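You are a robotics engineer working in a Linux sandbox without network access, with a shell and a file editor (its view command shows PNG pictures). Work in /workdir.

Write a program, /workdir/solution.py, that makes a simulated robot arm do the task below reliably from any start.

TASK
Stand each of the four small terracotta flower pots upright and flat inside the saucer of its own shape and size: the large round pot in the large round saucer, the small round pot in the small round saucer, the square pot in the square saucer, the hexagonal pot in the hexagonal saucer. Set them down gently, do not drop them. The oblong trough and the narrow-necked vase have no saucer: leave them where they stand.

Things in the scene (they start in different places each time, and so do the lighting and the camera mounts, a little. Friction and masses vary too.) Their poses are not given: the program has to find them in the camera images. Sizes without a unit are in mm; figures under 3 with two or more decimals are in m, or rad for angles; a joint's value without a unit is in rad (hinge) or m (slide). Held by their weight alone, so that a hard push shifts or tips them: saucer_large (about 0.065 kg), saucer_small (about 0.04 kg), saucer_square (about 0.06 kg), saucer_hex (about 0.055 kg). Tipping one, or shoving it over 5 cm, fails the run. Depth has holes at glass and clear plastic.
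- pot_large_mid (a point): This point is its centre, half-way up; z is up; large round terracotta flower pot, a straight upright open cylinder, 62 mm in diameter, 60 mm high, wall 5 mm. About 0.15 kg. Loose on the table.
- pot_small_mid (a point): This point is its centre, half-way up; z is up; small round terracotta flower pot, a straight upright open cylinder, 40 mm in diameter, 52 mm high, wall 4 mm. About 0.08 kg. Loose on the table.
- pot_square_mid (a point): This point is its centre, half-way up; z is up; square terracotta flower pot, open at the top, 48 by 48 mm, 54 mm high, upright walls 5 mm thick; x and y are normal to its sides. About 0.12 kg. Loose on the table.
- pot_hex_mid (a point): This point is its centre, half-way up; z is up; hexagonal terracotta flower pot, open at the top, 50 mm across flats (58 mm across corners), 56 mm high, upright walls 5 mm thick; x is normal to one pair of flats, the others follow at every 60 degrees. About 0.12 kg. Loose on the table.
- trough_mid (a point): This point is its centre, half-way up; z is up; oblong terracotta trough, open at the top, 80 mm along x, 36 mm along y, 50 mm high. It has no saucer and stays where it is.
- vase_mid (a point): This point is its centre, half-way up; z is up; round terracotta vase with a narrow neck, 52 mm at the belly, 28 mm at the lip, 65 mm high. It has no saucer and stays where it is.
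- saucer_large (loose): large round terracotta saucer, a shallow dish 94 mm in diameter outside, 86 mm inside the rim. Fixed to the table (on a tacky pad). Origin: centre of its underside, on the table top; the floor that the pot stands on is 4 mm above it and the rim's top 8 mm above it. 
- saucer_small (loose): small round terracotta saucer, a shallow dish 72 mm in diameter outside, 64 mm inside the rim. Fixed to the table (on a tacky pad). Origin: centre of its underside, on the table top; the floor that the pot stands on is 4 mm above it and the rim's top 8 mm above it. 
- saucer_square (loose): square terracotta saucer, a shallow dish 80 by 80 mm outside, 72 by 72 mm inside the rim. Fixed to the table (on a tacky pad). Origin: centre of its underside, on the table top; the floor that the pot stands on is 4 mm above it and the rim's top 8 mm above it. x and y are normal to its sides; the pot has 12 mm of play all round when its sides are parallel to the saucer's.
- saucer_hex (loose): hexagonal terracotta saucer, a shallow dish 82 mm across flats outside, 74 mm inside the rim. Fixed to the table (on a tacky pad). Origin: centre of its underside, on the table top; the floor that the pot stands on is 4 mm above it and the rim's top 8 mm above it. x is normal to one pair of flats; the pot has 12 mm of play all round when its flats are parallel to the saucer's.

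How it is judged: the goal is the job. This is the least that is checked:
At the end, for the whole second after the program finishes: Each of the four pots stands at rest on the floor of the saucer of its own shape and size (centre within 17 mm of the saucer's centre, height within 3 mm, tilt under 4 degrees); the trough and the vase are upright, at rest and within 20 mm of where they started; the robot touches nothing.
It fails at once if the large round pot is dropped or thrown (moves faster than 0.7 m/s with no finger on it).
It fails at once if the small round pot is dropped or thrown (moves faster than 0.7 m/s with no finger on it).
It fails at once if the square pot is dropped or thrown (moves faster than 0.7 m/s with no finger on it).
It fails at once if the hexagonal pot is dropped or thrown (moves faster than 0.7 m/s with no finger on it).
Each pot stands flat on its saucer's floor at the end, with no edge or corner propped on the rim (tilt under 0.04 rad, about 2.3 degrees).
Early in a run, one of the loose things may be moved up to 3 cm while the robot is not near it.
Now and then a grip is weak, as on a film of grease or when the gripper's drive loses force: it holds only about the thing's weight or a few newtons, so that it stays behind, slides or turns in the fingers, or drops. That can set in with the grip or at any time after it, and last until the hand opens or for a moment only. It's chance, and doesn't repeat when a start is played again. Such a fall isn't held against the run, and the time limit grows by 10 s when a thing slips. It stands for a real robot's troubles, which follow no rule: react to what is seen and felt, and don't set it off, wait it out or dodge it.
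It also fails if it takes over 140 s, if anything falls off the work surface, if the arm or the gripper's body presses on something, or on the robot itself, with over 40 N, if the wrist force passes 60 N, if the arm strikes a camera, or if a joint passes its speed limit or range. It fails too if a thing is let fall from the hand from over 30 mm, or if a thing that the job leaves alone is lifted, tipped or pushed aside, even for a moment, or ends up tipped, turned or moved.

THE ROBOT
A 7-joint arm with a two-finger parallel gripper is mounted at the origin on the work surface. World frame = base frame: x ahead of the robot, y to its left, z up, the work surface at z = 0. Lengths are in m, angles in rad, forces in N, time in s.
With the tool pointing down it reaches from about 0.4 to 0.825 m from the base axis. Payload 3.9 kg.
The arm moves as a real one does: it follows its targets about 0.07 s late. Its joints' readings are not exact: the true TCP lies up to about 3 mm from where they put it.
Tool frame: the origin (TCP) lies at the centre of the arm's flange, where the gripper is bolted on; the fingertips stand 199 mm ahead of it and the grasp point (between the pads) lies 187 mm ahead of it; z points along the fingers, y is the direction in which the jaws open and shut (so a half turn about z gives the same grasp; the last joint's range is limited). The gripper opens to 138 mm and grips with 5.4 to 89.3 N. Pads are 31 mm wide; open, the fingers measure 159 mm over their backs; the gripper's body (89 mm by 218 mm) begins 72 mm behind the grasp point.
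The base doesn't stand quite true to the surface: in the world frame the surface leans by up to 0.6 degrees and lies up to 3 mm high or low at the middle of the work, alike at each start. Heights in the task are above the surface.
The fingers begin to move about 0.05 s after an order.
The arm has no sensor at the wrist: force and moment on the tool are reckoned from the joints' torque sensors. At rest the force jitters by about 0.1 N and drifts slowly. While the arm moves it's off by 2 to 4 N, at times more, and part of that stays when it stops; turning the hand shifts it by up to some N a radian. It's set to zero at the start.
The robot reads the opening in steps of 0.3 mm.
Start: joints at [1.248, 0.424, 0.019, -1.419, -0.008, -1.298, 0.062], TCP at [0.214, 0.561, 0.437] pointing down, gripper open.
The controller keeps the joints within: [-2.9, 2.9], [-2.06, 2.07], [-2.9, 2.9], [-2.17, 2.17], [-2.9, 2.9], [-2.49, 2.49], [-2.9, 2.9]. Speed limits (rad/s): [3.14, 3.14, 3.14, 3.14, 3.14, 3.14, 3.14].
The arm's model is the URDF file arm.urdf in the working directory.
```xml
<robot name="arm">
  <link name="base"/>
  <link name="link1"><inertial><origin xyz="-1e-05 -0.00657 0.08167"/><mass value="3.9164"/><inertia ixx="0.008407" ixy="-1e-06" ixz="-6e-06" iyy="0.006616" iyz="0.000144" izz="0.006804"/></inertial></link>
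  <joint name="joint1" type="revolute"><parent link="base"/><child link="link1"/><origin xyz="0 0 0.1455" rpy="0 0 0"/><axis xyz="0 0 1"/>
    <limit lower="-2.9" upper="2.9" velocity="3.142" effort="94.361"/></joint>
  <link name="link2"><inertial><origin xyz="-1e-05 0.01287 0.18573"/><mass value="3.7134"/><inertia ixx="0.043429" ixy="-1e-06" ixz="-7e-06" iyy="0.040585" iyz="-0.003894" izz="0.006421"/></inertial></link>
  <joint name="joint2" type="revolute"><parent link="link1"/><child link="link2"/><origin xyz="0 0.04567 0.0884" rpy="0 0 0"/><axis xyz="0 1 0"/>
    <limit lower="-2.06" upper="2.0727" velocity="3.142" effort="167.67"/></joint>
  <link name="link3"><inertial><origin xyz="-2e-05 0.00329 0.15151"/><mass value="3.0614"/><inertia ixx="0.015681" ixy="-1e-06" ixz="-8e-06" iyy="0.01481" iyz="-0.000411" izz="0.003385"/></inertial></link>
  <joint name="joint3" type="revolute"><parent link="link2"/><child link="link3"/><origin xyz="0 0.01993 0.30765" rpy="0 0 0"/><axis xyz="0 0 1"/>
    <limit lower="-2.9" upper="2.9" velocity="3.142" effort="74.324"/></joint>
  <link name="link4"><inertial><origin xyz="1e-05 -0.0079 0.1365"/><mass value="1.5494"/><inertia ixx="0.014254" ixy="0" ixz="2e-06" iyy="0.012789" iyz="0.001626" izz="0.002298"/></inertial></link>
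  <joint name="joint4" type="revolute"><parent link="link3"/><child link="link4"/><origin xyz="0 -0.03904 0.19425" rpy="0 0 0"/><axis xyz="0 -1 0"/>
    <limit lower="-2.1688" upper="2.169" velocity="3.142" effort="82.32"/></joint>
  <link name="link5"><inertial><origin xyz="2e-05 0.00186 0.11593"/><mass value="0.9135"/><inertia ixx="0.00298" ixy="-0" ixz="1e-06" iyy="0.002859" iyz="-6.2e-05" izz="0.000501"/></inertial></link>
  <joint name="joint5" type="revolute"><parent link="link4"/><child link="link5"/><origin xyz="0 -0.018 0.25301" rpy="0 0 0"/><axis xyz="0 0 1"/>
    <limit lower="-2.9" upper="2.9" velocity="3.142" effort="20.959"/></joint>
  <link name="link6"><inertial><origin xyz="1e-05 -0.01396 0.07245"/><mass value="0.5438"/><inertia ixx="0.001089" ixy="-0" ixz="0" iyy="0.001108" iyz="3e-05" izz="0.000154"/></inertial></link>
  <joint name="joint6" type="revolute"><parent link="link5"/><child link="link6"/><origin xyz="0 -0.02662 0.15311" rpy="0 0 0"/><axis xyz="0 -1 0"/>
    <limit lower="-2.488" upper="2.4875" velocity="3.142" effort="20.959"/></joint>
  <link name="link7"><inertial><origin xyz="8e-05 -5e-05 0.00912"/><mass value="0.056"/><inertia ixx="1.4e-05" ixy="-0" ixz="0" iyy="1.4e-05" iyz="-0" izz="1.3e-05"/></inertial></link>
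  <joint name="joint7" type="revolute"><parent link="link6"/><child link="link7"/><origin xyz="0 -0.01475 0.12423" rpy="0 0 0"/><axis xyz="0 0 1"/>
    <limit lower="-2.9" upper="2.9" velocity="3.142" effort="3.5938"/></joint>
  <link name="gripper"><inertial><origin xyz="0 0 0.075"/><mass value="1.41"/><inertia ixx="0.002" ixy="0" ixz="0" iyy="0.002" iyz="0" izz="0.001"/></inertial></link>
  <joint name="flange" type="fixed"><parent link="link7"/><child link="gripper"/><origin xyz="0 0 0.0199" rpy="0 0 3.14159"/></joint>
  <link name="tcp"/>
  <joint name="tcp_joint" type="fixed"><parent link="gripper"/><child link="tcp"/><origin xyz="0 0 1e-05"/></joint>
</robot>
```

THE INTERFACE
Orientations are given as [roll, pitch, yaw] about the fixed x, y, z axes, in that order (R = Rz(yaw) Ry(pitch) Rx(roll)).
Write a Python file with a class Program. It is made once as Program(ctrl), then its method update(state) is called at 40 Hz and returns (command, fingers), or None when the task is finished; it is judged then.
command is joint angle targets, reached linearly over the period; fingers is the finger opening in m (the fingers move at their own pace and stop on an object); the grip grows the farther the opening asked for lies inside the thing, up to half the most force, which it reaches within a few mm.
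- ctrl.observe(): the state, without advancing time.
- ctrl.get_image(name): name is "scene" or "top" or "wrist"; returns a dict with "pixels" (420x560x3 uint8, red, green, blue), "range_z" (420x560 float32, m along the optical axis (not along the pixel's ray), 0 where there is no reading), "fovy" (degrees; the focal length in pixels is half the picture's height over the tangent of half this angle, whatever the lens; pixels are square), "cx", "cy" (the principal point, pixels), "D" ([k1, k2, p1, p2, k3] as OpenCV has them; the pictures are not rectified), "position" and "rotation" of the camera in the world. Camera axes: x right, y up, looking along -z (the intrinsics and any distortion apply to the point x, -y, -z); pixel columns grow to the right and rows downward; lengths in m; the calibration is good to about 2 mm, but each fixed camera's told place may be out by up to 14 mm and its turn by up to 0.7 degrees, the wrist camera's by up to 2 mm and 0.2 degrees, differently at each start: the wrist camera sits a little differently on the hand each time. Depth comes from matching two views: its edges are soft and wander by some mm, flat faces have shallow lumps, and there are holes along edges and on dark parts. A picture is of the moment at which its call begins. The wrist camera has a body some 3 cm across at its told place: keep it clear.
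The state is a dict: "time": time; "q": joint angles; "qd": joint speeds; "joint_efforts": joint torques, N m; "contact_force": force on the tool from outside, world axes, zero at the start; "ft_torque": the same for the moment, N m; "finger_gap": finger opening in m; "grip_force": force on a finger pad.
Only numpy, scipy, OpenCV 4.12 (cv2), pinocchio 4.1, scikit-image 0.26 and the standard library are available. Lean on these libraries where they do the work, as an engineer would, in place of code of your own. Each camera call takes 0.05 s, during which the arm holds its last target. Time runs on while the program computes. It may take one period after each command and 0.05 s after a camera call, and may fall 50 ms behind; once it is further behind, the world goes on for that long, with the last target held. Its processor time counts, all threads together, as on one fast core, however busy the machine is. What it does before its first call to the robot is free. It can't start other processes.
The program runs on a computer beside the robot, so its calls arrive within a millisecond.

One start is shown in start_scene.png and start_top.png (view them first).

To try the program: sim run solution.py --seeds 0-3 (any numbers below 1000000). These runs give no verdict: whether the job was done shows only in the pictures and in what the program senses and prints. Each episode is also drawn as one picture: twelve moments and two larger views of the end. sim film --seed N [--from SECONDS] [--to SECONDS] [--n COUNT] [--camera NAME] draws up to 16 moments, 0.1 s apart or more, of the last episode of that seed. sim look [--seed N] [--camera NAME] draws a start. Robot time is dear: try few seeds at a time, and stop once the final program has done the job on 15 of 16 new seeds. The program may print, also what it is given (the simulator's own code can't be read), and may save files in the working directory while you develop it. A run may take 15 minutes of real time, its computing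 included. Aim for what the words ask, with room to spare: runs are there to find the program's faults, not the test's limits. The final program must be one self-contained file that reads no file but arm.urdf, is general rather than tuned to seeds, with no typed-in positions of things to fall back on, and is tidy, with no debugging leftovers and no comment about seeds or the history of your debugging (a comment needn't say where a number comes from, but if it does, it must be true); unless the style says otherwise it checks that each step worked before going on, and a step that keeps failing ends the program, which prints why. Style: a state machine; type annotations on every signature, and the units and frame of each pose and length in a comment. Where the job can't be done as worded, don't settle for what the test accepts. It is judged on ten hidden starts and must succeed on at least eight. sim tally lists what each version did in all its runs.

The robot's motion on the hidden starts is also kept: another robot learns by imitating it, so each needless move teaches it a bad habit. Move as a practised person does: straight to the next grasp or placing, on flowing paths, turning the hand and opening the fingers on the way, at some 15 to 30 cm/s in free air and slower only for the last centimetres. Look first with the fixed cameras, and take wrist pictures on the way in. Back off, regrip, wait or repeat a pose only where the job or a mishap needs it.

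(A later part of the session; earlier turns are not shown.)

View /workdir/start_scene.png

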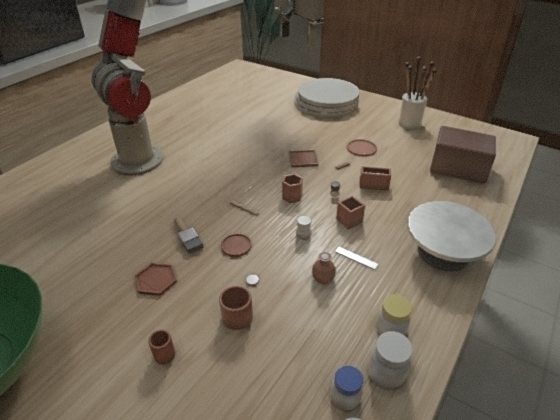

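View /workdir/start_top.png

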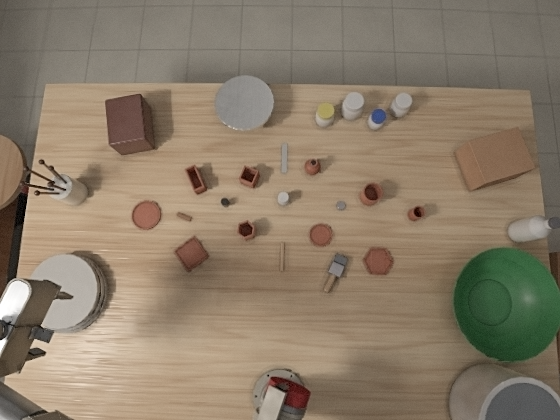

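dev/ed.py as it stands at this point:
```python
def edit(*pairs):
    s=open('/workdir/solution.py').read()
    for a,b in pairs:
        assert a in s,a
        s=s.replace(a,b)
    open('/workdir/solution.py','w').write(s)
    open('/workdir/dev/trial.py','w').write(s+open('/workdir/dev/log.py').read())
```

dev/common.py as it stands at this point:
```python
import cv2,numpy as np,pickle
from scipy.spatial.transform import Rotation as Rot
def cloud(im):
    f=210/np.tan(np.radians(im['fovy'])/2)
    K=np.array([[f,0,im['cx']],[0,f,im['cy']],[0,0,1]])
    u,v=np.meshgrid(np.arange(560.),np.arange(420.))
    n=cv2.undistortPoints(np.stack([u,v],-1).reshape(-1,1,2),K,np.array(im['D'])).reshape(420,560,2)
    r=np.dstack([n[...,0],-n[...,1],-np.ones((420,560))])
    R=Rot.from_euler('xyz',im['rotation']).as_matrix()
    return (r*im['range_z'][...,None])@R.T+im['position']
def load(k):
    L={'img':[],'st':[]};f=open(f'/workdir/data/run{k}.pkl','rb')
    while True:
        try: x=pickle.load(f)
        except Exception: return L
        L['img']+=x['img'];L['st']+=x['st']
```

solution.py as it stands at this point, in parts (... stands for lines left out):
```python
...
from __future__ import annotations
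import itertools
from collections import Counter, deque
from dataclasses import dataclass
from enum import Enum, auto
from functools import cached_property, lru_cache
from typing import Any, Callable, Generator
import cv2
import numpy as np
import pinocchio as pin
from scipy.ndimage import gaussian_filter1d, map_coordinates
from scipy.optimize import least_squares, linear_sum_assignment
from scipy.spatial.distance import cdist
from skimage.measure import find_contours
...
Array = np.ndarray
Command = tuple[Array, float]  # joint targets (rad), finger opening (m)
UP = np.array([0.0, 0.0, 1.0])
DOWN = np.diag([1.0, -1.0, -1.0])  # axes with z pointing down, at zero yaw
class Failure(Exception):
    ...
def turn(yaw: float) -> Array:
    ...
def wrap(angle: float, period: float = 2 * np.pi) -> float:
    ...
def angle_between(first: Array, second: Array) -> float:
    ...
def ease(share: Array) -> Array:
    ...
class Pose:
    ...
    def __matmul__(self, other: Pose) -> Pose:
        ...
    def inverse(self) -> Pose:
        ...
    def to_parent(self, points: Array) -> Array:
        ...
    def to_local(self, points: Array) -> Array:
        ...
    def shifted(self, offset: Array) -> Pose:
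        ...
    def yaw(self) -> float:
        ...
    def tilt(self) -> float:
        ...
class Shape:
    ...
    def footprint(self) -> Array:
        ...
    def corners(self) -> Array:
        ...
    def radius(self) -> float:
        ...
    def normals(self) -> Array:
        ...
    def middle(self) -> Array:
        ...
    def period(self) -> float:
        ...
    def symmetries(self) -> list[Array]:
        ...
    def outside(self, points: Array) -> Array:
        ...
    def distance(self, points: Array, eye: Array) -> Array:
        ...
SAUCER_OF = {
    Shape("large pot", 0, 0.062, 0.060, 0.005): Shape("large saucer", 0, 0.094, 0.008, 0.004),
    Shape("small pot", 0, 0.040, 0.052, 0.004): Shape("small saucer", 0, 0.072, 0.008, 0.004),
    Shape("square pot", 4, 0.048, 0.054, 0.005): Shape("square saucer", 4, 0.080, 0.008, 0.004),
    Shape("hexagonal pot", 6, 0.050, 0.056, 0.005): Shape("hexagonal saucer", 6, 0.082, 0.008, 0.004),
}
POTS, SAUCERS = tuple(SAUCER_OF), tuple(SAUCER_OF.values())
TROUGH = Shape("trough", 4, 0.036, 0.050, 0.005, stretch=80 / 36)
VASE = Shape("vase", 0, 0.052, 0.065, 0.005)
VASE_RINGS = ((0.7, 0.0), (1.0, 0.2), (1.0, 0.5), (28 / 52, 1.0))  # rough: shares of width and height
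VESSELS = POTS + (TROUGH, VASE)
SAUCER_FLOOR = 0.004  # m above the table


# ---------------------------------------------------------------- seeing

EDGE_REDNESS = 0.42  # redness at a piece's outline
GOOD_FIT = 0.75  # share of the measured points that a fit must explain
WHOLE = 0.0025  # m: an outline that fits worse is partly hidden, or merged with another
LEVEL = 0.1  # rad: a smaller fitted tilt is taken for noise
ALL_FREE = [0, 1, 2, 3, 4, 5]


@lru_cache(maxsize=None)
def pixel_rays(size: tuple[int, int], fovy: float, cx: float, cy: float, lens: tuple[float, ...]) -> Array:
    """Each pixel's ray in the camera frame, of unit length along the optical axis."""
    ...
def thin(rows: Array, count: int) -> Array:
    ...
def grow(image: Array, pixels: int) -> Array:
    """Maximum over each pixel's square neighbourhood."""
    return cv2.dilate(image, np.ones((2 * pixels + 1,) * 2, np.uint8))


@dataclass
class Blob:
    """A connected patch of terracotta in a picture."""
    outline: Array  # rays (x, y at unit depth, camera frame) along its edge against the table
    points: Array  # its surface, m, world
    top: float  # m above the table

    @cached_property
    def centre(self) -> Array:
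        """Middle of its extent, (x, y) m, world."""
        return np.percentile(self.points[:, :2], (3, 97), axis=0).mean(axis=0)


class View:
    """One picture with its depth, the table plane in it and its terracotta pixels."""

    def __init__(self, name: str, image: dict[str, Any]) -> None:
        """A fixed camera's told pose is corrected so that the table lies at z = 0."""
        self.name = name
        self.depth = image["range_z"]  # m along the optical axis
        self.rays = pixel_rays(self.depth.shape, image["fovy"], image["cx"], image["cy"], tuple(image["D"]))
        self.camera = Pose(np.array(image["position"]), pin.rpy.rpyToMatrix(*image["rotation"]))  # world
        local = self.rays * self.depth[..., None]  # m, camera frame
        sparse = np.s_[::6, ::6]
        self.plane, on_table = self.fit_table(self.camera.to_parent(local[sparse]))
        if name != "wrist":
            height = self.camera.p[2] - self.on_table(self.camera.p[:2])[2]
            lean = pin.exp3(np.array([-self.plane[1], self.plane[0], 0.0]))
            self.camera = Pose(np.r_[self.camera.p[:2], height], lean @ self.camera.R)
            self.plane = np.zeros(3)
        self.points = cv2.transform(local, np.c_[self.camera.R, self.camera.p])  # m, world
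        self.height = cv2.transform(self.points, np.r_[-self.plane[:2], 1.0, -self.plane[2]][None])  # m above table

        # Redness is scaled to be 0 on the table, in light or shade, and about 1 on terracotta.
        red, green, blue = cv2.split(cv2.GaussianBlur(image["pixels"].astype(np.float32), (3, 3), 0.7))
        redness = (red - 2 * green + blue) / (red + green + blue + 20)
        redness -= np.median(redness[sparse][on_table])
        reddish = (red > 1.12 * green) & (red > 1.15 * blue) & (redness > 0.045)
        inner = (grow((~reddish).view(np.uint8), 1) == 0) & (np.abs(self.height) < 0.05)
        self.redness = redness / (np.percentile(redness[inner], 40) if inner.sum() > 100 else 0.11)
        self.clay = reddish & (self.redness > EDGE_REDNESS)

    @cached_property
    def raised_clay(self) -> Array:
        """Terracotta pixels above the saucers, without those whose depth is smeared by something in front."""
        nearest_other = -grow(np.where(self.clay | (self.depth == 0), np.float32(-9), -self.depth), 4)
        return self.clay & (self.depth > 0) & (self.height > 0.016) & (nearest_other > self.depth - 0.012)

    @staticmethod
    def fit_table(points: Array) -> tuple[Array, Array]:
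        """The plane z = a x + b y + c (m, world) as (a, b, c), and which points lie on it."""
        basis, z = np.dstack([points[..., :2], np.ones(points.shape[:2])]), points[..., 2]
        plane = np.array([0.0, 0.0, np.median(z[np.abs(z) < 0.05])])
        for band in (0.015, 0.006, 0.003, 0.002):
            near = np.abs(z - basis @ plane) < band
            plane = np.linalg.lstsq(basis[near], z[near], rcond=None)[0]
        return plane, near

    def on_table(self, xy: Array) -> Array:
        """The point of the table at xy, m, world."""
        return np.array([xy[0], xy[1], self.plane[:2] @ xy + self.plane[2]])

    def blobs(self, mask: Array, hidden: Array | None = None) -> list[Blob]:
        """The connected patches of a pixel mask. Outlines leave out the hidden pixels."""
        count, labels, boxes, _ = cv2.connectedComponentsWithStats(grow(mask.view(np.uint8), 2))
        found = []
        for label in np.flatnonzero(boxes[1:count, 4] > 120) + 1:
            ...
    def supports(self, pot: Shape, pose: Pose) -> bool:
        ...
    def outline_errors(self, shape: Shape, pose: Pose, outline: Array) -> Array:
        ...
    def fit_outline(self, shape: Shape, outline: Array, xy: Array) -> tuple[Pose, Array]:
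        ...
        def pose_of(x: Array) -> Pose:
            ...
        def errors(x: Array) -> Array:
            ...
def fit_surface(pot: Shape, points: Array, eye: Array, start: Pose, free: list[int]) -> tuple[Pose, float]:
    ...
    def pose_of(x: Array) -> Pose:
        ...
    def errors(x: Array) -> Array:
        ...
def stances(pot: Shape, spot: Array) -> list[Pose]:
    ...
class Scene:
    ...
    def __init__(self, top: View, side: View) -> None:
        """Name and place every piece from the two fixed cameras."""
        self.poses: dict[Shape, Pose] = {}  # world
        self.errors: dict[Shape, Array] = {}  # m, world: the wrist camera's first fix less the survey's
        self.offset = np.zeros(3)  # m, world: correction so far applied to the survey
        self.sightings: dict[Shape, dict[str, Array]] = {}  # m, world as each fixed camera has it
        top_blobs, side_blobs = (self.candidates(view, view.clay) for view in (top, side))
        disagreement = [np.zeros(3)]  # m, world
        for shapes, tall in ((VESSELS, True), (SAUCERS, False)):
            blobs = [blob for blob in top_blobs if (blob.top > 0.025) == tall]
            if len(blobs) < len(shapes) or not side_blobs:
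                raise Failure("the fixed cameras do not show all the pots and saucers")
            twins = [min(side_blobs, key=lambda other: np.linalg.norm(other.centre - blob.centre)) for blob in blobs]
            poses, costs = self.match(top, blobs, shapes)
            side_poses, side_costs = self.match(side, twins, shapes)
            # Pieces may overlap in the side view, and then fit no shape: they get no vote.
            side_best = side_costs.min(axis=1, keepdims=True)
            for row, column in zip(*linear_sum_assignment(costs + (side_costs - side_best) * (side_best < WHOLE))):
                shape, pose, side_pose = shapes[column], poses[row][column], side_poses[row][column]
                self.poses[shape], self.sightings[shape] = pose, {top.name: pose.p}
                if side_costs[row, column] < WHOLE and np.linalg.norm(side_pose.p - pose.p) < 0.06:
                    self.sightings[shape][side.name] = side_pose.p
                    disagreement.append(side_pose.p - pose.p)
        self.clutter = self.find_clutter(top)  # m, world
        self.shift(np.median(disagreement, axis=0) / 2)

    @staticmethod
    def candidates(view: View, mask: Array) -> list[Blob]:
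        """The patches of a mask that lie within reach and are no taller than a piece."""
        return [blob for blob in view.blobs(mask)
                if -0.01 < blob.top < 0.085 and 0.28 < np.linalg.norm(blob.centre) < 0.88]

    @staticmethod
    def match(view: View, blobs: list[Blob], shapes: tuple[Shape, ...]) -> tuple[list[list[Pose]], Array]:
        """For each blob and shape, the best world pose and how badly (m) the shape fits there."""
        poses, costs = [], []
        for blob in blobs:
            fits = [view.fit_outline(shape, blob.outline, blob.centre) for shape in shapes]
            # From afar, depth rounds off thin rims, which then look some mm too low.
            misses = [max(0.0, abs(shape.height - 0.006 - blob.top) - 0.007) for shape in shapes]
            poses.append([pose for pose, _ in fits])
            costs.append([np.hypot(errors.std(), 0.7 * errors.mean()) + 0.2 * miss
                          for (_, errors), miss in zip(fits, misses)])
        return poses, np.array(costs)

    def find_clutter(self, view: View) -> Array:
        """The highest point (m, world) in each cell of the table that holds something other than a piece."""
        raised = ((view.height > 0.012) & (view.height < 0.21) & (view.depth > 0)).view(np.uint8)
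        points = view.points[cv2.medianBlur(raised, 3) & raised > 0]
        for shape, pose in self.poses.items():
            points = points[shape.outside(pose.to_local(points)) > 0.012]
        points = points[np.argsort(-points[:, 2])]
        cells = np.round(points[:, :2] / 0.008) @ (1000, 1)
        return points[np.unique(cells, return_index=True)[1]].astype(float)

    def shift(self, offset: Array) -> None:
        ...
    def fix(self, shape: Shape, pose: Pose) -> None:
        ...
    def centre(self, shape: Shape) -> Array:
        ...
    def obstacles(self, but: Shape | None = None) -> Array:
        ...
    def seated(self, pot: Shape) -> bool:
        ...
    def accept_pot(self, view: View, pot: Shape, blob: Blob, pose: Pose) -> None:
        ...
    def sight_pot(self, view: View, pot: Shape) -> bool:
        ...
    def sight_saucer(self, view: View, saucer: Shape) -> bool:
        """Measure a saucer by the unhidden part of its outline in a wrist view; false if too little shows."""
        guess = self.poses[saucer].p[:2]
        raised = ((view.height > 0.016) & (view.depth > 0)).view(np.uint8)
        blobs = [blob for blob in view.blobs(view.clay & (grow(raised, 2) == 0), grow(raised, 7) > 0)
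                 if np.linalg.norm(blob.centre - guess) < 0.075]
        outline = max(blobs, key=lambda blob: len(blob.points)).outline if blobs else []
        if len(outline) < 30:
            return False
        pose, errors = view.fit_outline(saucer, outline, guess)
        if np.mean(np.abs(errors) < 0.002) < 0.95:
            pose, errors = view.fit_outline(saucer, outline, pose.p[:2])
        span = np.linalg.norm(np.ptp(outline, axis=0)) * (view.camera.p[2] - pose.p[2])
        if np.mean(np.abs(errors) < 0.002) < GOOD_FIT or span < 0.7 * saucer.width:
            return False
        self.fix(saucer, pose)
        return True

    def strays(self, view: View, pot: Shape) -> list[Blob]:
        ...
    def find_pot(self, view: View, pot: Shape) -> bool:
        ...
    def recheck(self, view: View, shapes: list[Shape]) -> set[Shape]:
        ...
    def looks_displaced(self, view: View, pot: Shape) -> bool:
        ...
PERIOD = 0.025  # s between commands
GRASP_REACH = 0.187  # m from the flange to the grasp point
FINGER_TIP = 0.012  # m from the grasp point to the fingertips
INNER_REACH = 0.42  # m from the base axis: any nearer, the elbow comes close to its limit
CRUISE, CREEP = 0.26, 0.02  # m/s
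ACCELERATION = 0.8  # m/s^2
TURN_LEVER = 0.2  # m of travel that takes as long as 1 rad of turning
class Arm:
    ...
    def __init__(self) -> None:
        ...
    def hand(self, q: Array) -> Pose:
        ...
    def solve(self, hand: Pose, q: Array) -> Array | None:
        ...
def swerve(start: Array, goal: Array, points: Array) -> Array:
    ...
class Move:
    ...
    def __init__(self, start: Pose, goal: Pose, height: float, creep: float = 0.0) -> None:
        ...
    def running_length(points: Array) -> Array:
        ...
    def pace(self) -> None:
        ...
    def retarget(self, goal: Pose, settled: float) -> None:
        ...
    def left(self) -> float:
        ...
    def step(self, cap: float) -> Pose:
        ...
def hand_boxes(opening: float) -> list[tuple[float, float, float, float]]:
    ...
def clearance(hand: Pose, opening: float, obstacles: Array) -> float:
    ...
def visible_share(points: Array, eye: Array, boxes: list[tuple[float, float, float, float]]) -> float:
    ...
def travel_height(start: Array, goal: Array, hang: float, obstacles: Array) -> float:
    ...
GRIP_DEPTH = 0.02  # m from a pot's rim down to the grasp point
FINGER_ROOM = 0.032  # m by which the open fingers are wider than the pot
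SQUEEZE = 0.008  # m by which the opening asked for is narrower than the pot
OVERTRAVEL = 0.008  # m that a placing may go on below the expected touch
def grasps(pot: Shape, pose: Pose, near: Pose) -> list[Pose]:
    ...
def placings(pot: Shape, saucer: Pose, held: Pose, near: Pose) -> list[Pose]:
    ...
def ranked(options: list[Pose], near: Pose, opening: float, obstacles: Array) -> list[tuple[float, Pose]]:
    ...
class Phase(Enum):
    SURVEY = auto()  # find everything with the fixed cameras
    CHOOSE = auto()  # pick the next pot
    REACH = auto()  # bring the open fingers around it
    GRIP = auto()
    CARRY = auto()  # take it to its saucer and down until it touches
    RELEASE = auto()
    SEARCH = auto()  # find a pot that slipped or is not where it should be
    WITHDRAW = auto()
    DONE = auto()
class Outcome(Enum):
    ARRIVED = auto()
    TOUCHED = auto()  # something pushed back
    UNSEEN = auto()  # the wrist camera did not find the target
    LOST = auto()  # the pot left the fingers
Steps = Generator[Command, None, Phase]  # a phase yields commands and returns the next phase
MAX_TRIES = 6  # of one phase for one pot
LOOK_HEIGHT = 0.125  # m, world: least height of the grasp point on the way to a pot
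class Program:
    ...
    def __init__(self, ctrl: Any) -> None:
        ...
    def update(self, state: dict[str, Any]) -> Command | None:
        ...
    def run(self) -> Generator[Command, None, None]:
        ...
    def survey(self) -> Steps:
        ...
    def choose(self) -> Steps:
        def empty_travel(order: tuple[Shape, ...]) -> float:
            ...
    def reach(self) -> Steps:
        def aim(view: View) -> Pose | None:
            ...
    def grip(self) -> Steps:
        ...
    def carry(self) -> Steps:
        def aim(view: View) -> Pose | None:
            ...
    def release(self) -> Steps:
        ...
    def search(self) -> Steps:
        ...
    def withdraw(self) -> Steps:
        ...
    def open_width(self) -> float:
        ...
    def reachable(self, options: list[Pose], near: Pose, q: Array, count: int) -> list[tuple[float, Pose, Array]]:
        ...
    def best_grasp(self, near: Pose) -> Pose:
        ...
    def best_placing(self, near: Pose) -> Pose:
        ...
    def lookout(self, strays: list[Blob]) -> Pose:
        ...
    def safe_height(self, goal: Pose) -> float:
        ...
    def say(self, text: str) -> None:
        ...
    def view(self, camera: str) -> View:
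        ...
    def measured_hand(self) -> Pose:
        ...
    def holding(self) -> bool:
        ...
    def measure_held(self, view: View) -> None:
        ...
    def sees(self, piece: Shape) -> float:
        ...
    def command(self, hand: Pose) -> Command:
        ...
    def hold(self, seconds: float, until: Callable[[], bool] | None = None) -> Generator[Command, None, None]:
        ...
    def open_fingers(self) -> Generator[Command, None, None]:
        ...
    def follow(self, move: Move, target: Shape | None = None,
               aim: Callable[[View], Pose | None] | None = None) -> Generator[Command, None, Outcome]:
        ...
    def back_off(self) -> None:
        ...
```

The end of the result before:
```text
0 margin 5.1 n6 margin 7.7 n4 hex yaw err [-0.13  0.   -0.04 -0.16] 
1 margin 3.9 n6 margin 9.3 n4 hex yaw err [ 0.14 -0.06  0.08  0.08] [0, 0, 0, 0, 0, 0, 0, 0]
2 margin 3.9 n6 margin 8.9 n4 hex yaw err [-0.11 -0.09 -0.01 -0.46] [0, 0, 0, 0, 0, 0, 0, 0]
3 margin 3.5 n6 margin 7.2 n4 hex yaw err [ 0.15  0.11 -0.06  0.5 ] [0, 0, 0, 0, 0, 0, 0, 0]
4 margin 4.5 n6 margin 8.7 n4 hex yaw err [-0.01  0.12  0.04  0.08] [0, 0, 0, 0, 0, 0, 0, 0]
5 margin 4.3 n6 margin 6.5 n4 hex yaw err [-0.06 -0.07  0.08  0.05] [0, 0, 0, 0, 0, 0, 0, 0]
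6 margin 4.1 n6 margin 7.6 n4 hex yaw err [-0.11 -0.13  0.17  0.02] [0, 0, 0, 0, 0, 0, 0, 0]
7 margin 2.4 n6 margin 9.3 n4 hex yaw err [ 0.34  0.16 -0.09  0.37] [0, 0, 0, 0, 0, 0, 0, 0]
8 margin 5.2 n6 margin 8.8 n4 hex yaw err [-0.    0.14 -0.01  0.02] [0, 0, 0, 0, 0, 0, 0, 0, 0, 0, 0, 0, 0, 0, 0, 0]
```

```bash
cd /workdir/dev; python3 - <<'E'
from ed import edit
edit(('''                self.poses[shape], self.sightings[shape] = pose, {top.name: pose.p}
''','''                looks = [(top, blobs[row], pose)]
'''),('''                    self.sightings[shape][side.name] = side_pose.p
                    disagreement.append(side_pose.p - pose.p)
''','''                    looks.append((side, twins[row], side_pose))
                    disagreement.append(side_pose.p - pose.p)
                self.sightings[shape] = {view.name: seen.p for view, _, seen in looks}
                self.poses[shape] = Pose(pose.p, turn(self.heading(shape, looks))) if shape in POTS else pose
'''),('''    def find_clutter(''','''    @staticmethod
    def heading(pot: Shape, looks: list[tuple[View, Blob, Pose]]) -> float:
        """A pot's yaw (rad, world) from depth, which shows its flats better than its small outline does."""
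        if not pot.sides:
            return 0.0
        yaws = []
        for view, blob, pose in looks:
            points = blob.points[blob.points[:, 2] > RAISED]
            fits = [fit_surface(pot, points, view.camera.p, Pose(pose.p, turn(pose.yaw + offset)), [0, 1, 5])
                    for offset in np.array([0, -1, 1]) * pot.period / 3]
            yaws.append(max(fits, key=lambda fit: fit[1])[0].yaw)
        return yaws[0] + wrap(yaws[-1] - yaws[0], pot.period) / 2

    def find_clutter('''),("height > 0.016","height > RAISED"),("LEVEL = 0.1 ","RAISED = 0.016  # m above the table: anything higher is not a saucer\nLEVEL = 0.1 "))
E
cat > inject.py <<'E'
_Q=Program
class Program(_Q):
    """test only: let go of each pot once, a set time into its carry"""
    def __init__(s,c):
        super().__init__(c); s.done={}; s.n=0
    def update(s,st):
        r=super().update(st); p=s.p
        if r is None: return r
        s.n=s.n+1 if p.phase is Phase.CARRY else 0
        when=[1,40,25,34][len(s.done)%4]
        if s.n==when and p.pot not in s.done: s.done[p.pot]=st['time']+(.45 if when==1 else .2); print('INJECT',st['time'])
        if st['time']<s.done.get(p.pot,0): return r[0],p.pot.width+.003
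        return r
E
cat trial.py inject.py > trial_drop.py; cd ..; python3 dev/t6.py 1 3 6 7 | cut -c1-60; sim run dev/trial_drop.py --seeds 9-10
```

```text
1 margin 3.9 n6 margin 9.3 n4 hex yaw err [ 0.07 -0.06  0.08
3 margin 3.5 n6 margin 7.2 n4 hex yaw err [ 0.02  0.11 -0.06
6 margin 4.1 n6 margin 7.6 n4 hex yaw err [ 0.03 -0.13  0.17
7 margin 2.4 n6 margin 9.3 n4 hex yaw err [-0.01  0.16 -0.09
seed 9: ran (25.7 s, 0.82 s of it while the program computed)
  peaks (forces smoothed over 0.04 s; joint_speed as a share of its limit): {'wrist_N': 6.85, 'joint_speed': 0.31}
  printed:
    log 10
       fix hexagonal pot [602.  270.7   4. ] d [ 9.  -9.6  4. ] dyaw -0.02 tilt 0.00
    INJECT 3.8667
    4.6 s: the hexagonal pot slipped out of the fingers
       fix hexagonal pot [602.3 270.2   3.9] d [ -3.2  61.3 -83.8] dyaw 0.02 tilt 0.00
       SEAT hexagonal pot [375.8 375.7   2. ] -0.52
       SEAT hexagonal pot [-0.1 -2.5  4. ] 0.02
    INJECT 13.6917
       miss sight_saucer large saucer
    14.1 s: the large pot slipped out of the fingers
       fix large pot [ 389.7 -275.     7.2] d [-1.7 -1.8  7.1] dyaw 0.00 tilt 0.00
       SEAT large pot [0.2 3.1 4.1] 0.00
       moved top small pot [-11.9  19.    0. ]
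    18.1 s: the square pot slipped out of the fingers
       fix square pot [ 504.9 -412.1    4.7] d [ -6.7  -6.7 -63.5] dyaw -0.01 tilt 0.00
       SEAT square pot [-497.1 -532.8    0.8] 0.02
    INJECT 20.4583
    21.0 s: the square pot slipped out of the fingers
       fix square pot [ 532.6 -293.2   58.6] d [ 46.4 -27.2 -41.3] dyaw 0.30 tilt 2.85
       miss sight_pot square pot
       fix square pot [ 570.1 -302.8   36.6] d [ 37.6  -9.6 -22. ] dyaw -0.67 tilt 1.67
       miss find_pot square pot
       fix square pot [ 515.5 -294.4   31.1] d [-54.6   8.5  -5.5] dyaw -0.02 tilt 1.47
       miss find_pot square pot
       fix square pot [ 569.  -303.9   36.6] d [53.5 -9.5  5.5] dyaw 0.03 tilt 1.67
       miss find_pot square pot
       fix square pot [ 569.9 -301.7   36.9] d [0.8 2.2 0.3] dyaw -0.01 tilt 1.68
       miss find_pot square pot
    24.4 s: giving up: step SEARCH keeps failing
seed 10: ran (16.67 s, 0.28 s of it while the program computed)
  peaks (forces smoothed over 0.04 s; joint_speed as a share of its limit): {'wrist_N': 6.71, 'joint_speed': 0.21}
  printed:
    log 9
    INJECT 3.2917
    4.0 s: the hexagonal pot slipped out of the fingers
       fix hexagonal pot [426.3 299.7   0.9] d [-30.4  81.5 -54.4] dyaw 0.07 tilt 0.00
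       SEAT hexagonal pot [-28.9 213.5   0.4] 0.26
       moved top hexagonal saucer [-14.   10.8   0. ]
       SEAT hexagonal pot [ 0.6 -0.7  4. ] 0.01
    INJECT 12.9
    13.4 s: the small pot slipped out of the fingers
       fix small pot [503.1 290.   21.4] d [-120.    74.7  -78. ] dyaw 0.00 tilt 1.57
       fix small pot [498.5 295.8  21.4] d [-4.6  5.8  0.1] dyaw 0.00 tilt 1.56
       fix small pot [500.3 293.   21.1] d [ 1.8 -2.8 -0.3] dyaw 0.00 tilt 1.58
       fix small pot [503.3 289.4  21.1] d [ 2.9 -3.6 -0. ] dyaw 0.00 tilt 1.56
       fix small pot [498.9 295.2  21.7] d [-4.3  5.8  0.6] dyaw 0.00 tilt 1.58
       fix small pot [502.7 290.   21.4] d [ 3.8 -5.2 -0.3] dyaw 0.00 tilt 1.57
       fix small pot [499.7 294.1  21.1] d [-3.   4.1 -0.3] dyaw 0.00 tilt 1.56
       fix small pot [502.3 290.5  21.2] d [ 2.6 -3.6  0. ] dyaw 0.00 tilt 1.57
       fix small pot [500.2 293.1  20.9] d [-2.1  2.7 -0.2] dyaw 0.00 tilt 1.56
       fix small pot [501.6 291.3  21.2] d [ 1.3 -1.8  0.2] dyaw 0.00 tilt 1.57
       fix small pot [500.3 293.   21.2] d [-1.3  1.7  0. ] dyaw 0.00 tilt 1.58
       fix small pot [501.6 291.2  21.2] d [ 1.3 -1.8 -0. ] dyaw 0.00 tilt 1.57
       SEAT small pot [-194.8  214.1   19.9] 0.00
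    15.3 s: giving up: there is no free grasp of the small pot within reach
seed 9 drawn, picture: /workdir/pics/film_13_9.png
seed 10 drawn, picture: /workdir/pics/film_13_10.png
2 run
```

```bash
cd /workdir/dev; python3 - <<'E'
from common import *
for k in (9,10):
    L=load(k);print([(i,n,round(s['time'],1)) for i,(n,s,_) in enumerate(L['img'])][-22:])
for s,r,_,ph in L['st']:
    if 17<s['time']<18.2: print('%.2f %.4f %.1f'%(s['time'],s['finger_gap'],s['grip_force']),ph[6:],end=' | ')
A=load(9)['img'];B=L['img'];W=[x for x in B if x[0]=='wrist']
o=[x[2]['pixels'][...,::-1] for x in (A[1],A[-1],W[-6],W[-4],W[-3],[x for x in B if x[0]=='scene'][-1])]
cv2.imwrite('a.png',np.vstack([np.hstack(o[:3]),np.hstack(o[3:])]))
E
```

View /workdir/dev/a.png

```text
[(3, 'wrist', 2.1), (4, 'top', 3.2), (5, 'wrist', 4.3), (6, 'wrist', 4.5), (7, 'wrist', 4.6), (8, 'top', 6.3), (9, 'wrist', 7.5), (10, 'wrist', 8.9), (11, 'wrist', 10.3), (12, 'top', 11.8), (13, 'wrist', 13.7), (14, 'wrist', 13.8), (15, 'wrist', 14.0), (16, 'wrist', 14.1), (17, 'wrist', 14.3), (18, 'wrist', 14.4), (19, 'wrist', 14.6), (20, 'wrist', 14.7), (21, 'wrist', 14.9), (22, 'wrist', 15.0), (23, 'wrist', 15.2), (24, 'wrist', 15.3)]
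[(17, 'wrist', 15.8), (18, 'top', 17.4), (19, 'wrist', 18.3), (20, 'wrist', 18.6), (21, 'wrist', 18.7), (22, 'top', 19.8), (23, 'wrist', 21.2), (24, 'wrist', 21.5), (25, 'top', 21.6), (26, 'scene', 21.6), (27, 'wrist', 22.4), (28, 'top', 22.4), (29, 'scene', 22.5), (30, 'wrist', 23.4), (31, 'top', 23.5), (32, 'scene', 23.6), (33, 'wrist', 23.7), (34, 'top', 23.8), (35, 'scene', 23.8), (36, 'wrist', 24.0), (37, 'top', 24.1), (38, 'scene', 24.1)]
17.02 0.0799 0.0 REACH | 17.05 0.0799 0.0 REACH | 17.07 0.0799 0.0 REACH | 17.10 0.0799 0.0 REACH | 17.12 0.0799 0.0 REACH | 17.15 0.0799 0.0 REACH | 17.18 0.0799 0.0 REACH | 17.20 0.0799 0.0 REACH | 17.23 0.0799 0.0 GRIP | 17.25 0.0799 0.0 GRIP | 17.27 0.0799 0.0 GRIP | 17.30 0.0787 0.0 GRIP | 17.32 0.0760 0.0 GRIP | 17.35 0.0731 0.0 GRIP | 17.38 0.0695 0.0 GRIP | 17.40 0.0659 0.0 GRIP | 17.43 0.0621 0.0 GRIP | 17.45 0.0582 0.0 GRIP | 17.52 0.0478 34.6 CARRY | 17.55 0.0478 44.6 CARRY | 17.57 0.0478 44.6 CARRY | 17.60 0.0478 44.6 CARRY | 17.62 0.0478 44.6 CARRY | 17.65 0.0478 44.6 CARRY | 17.68 0.0478 44.6 CARRY | 17.70 0.0478 44.6 CARRY | 17.73 0.0478 25.1 CARRY | 17.75 0.0478 10.6 CARRY | 17.77 0.0481 5.3 CARRY | 17.80 0.0481 4.1 CARRY | 17.82 0.0481 3.7 CARRY | 17.85 0.0481 3.6 CARRY | 17.88 0.0478 3.4 CARRY | 17.90 0.0448 0.0 CARRY | 17.93 0.0428 0.0 CARRY | 17.95 0.0416 0.0 CARRY | 17.98 0.0410 0.0 CARRY | 18.00 0.0407 0.0 CARRY | 18.02 0.0404 0.0 CARRY | 18.05 0.0401 0.0 SEARCH | 18.07 0.0401 0.0 SEARCH | 18.10 0.0401 0.0 SEARCH | 18.12 0.0416 0.0 SEARCH | 18.15 0.0440 0.0 SEARCH | 18.18 0.0469 0.0 SEARCH |
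```

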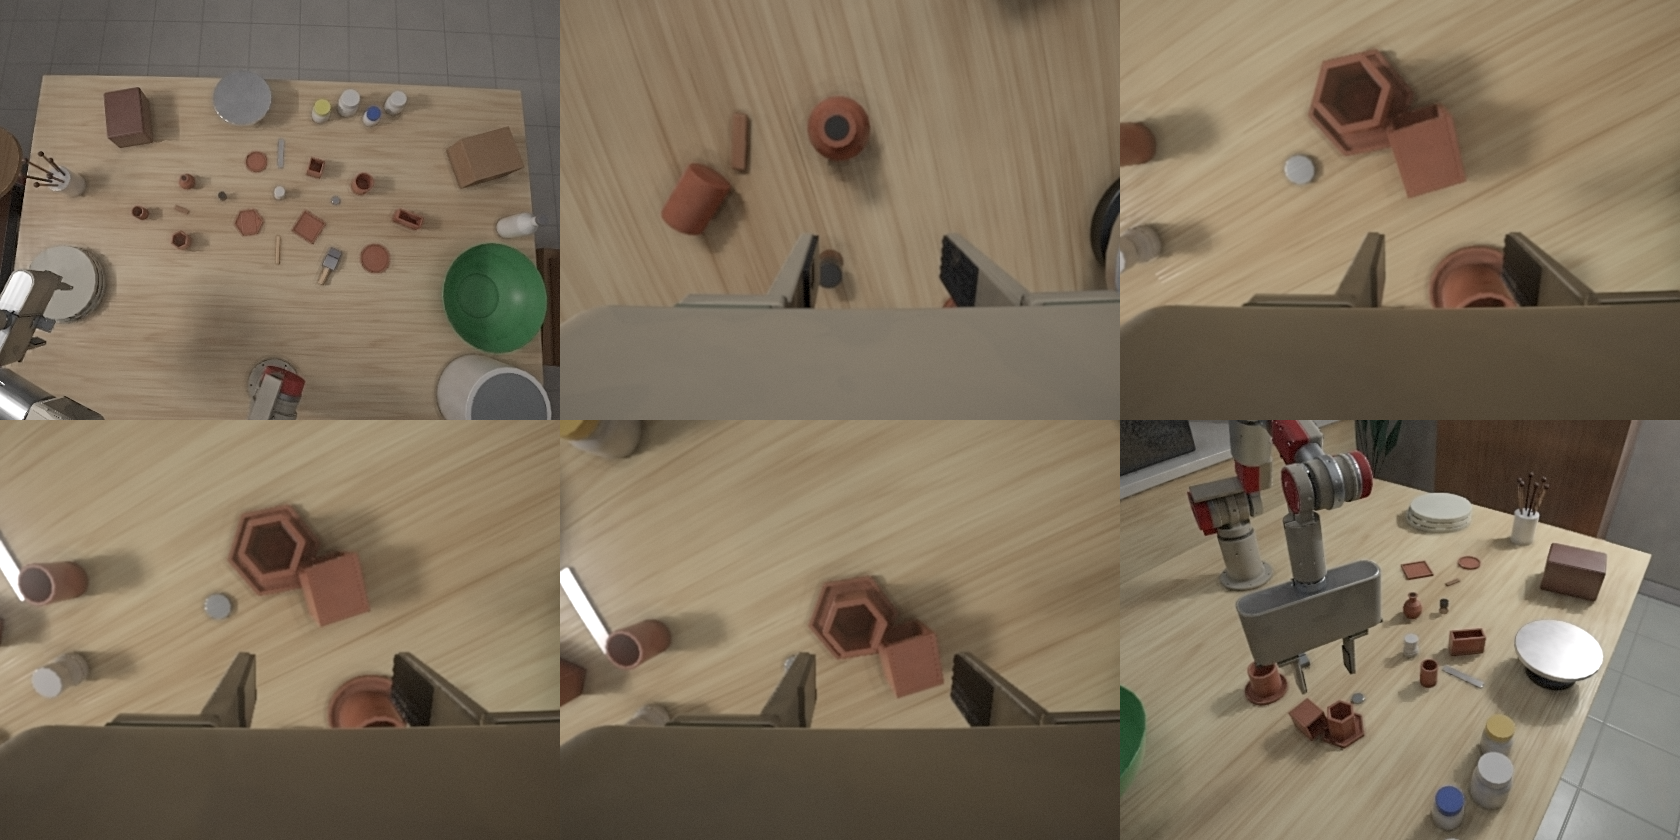

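```bash
cd /workdir; cat > dev/t7.py <<'E'
from common import *
import sys,time;sys.path.insert(0,'.')
from solution import *
np.set_printoptions(precision=3,suppress=True,linewidth=200)
A=Arm();L=load(9);I=L['img'];sc=Scene(View('top',I[1][2]),View('scene',I[2][2]));pot=POTS[1]
print(sc.find_pot(View('wrist',I[-1][2]),pot));P=sc.poses[pot];print(P.p,P.R[:,2]);q=I[-1][1]['q'];h=A.hand(q);ob=sc.obstacles(pot)
for g in grasps(pot,P,h):
    c=[clearance(g,.072,o[None]) for o in ob[np.linalg.norm(ob-P.p,axis=1)<.25]];s=A.solve(g,q)
    print(round(np.pi-g.tilt,1),round(min(c),3),ob[np.linalg.norm(ob-P.p,axis=1)<.25][np.argmin(c)],s)
    if s is not None: print('    ',[(int(clearance(x,.072,ob)*1e3),int(A.solve(x,s) is not None)) for x in placings(pot,sc.poses[SAUCER_OF[pot]],g.inverse()@P,g)])
E
python3 dev/t7.py
```

```text
True
[0.502 0.291 0.021] [-0.783 -0.622 -0.005]
0.4 0.008 [0.434 0.254 0.067] None
0.4 0.008 [0.434 0.254 0.067] None
0.6 0.0 [0.434 0.254 0.067] None
0.6 0.0 [0.434 0.254 0.067] None
0.8 0.0 [0.434 0.254 0.067] None
0.8 0.0 [0.434 0.254 0.067] None
1.0 0.0 [0.434 0.254 0.067] None
1.0 0.0 [0.434 0.254 0.067] None
```

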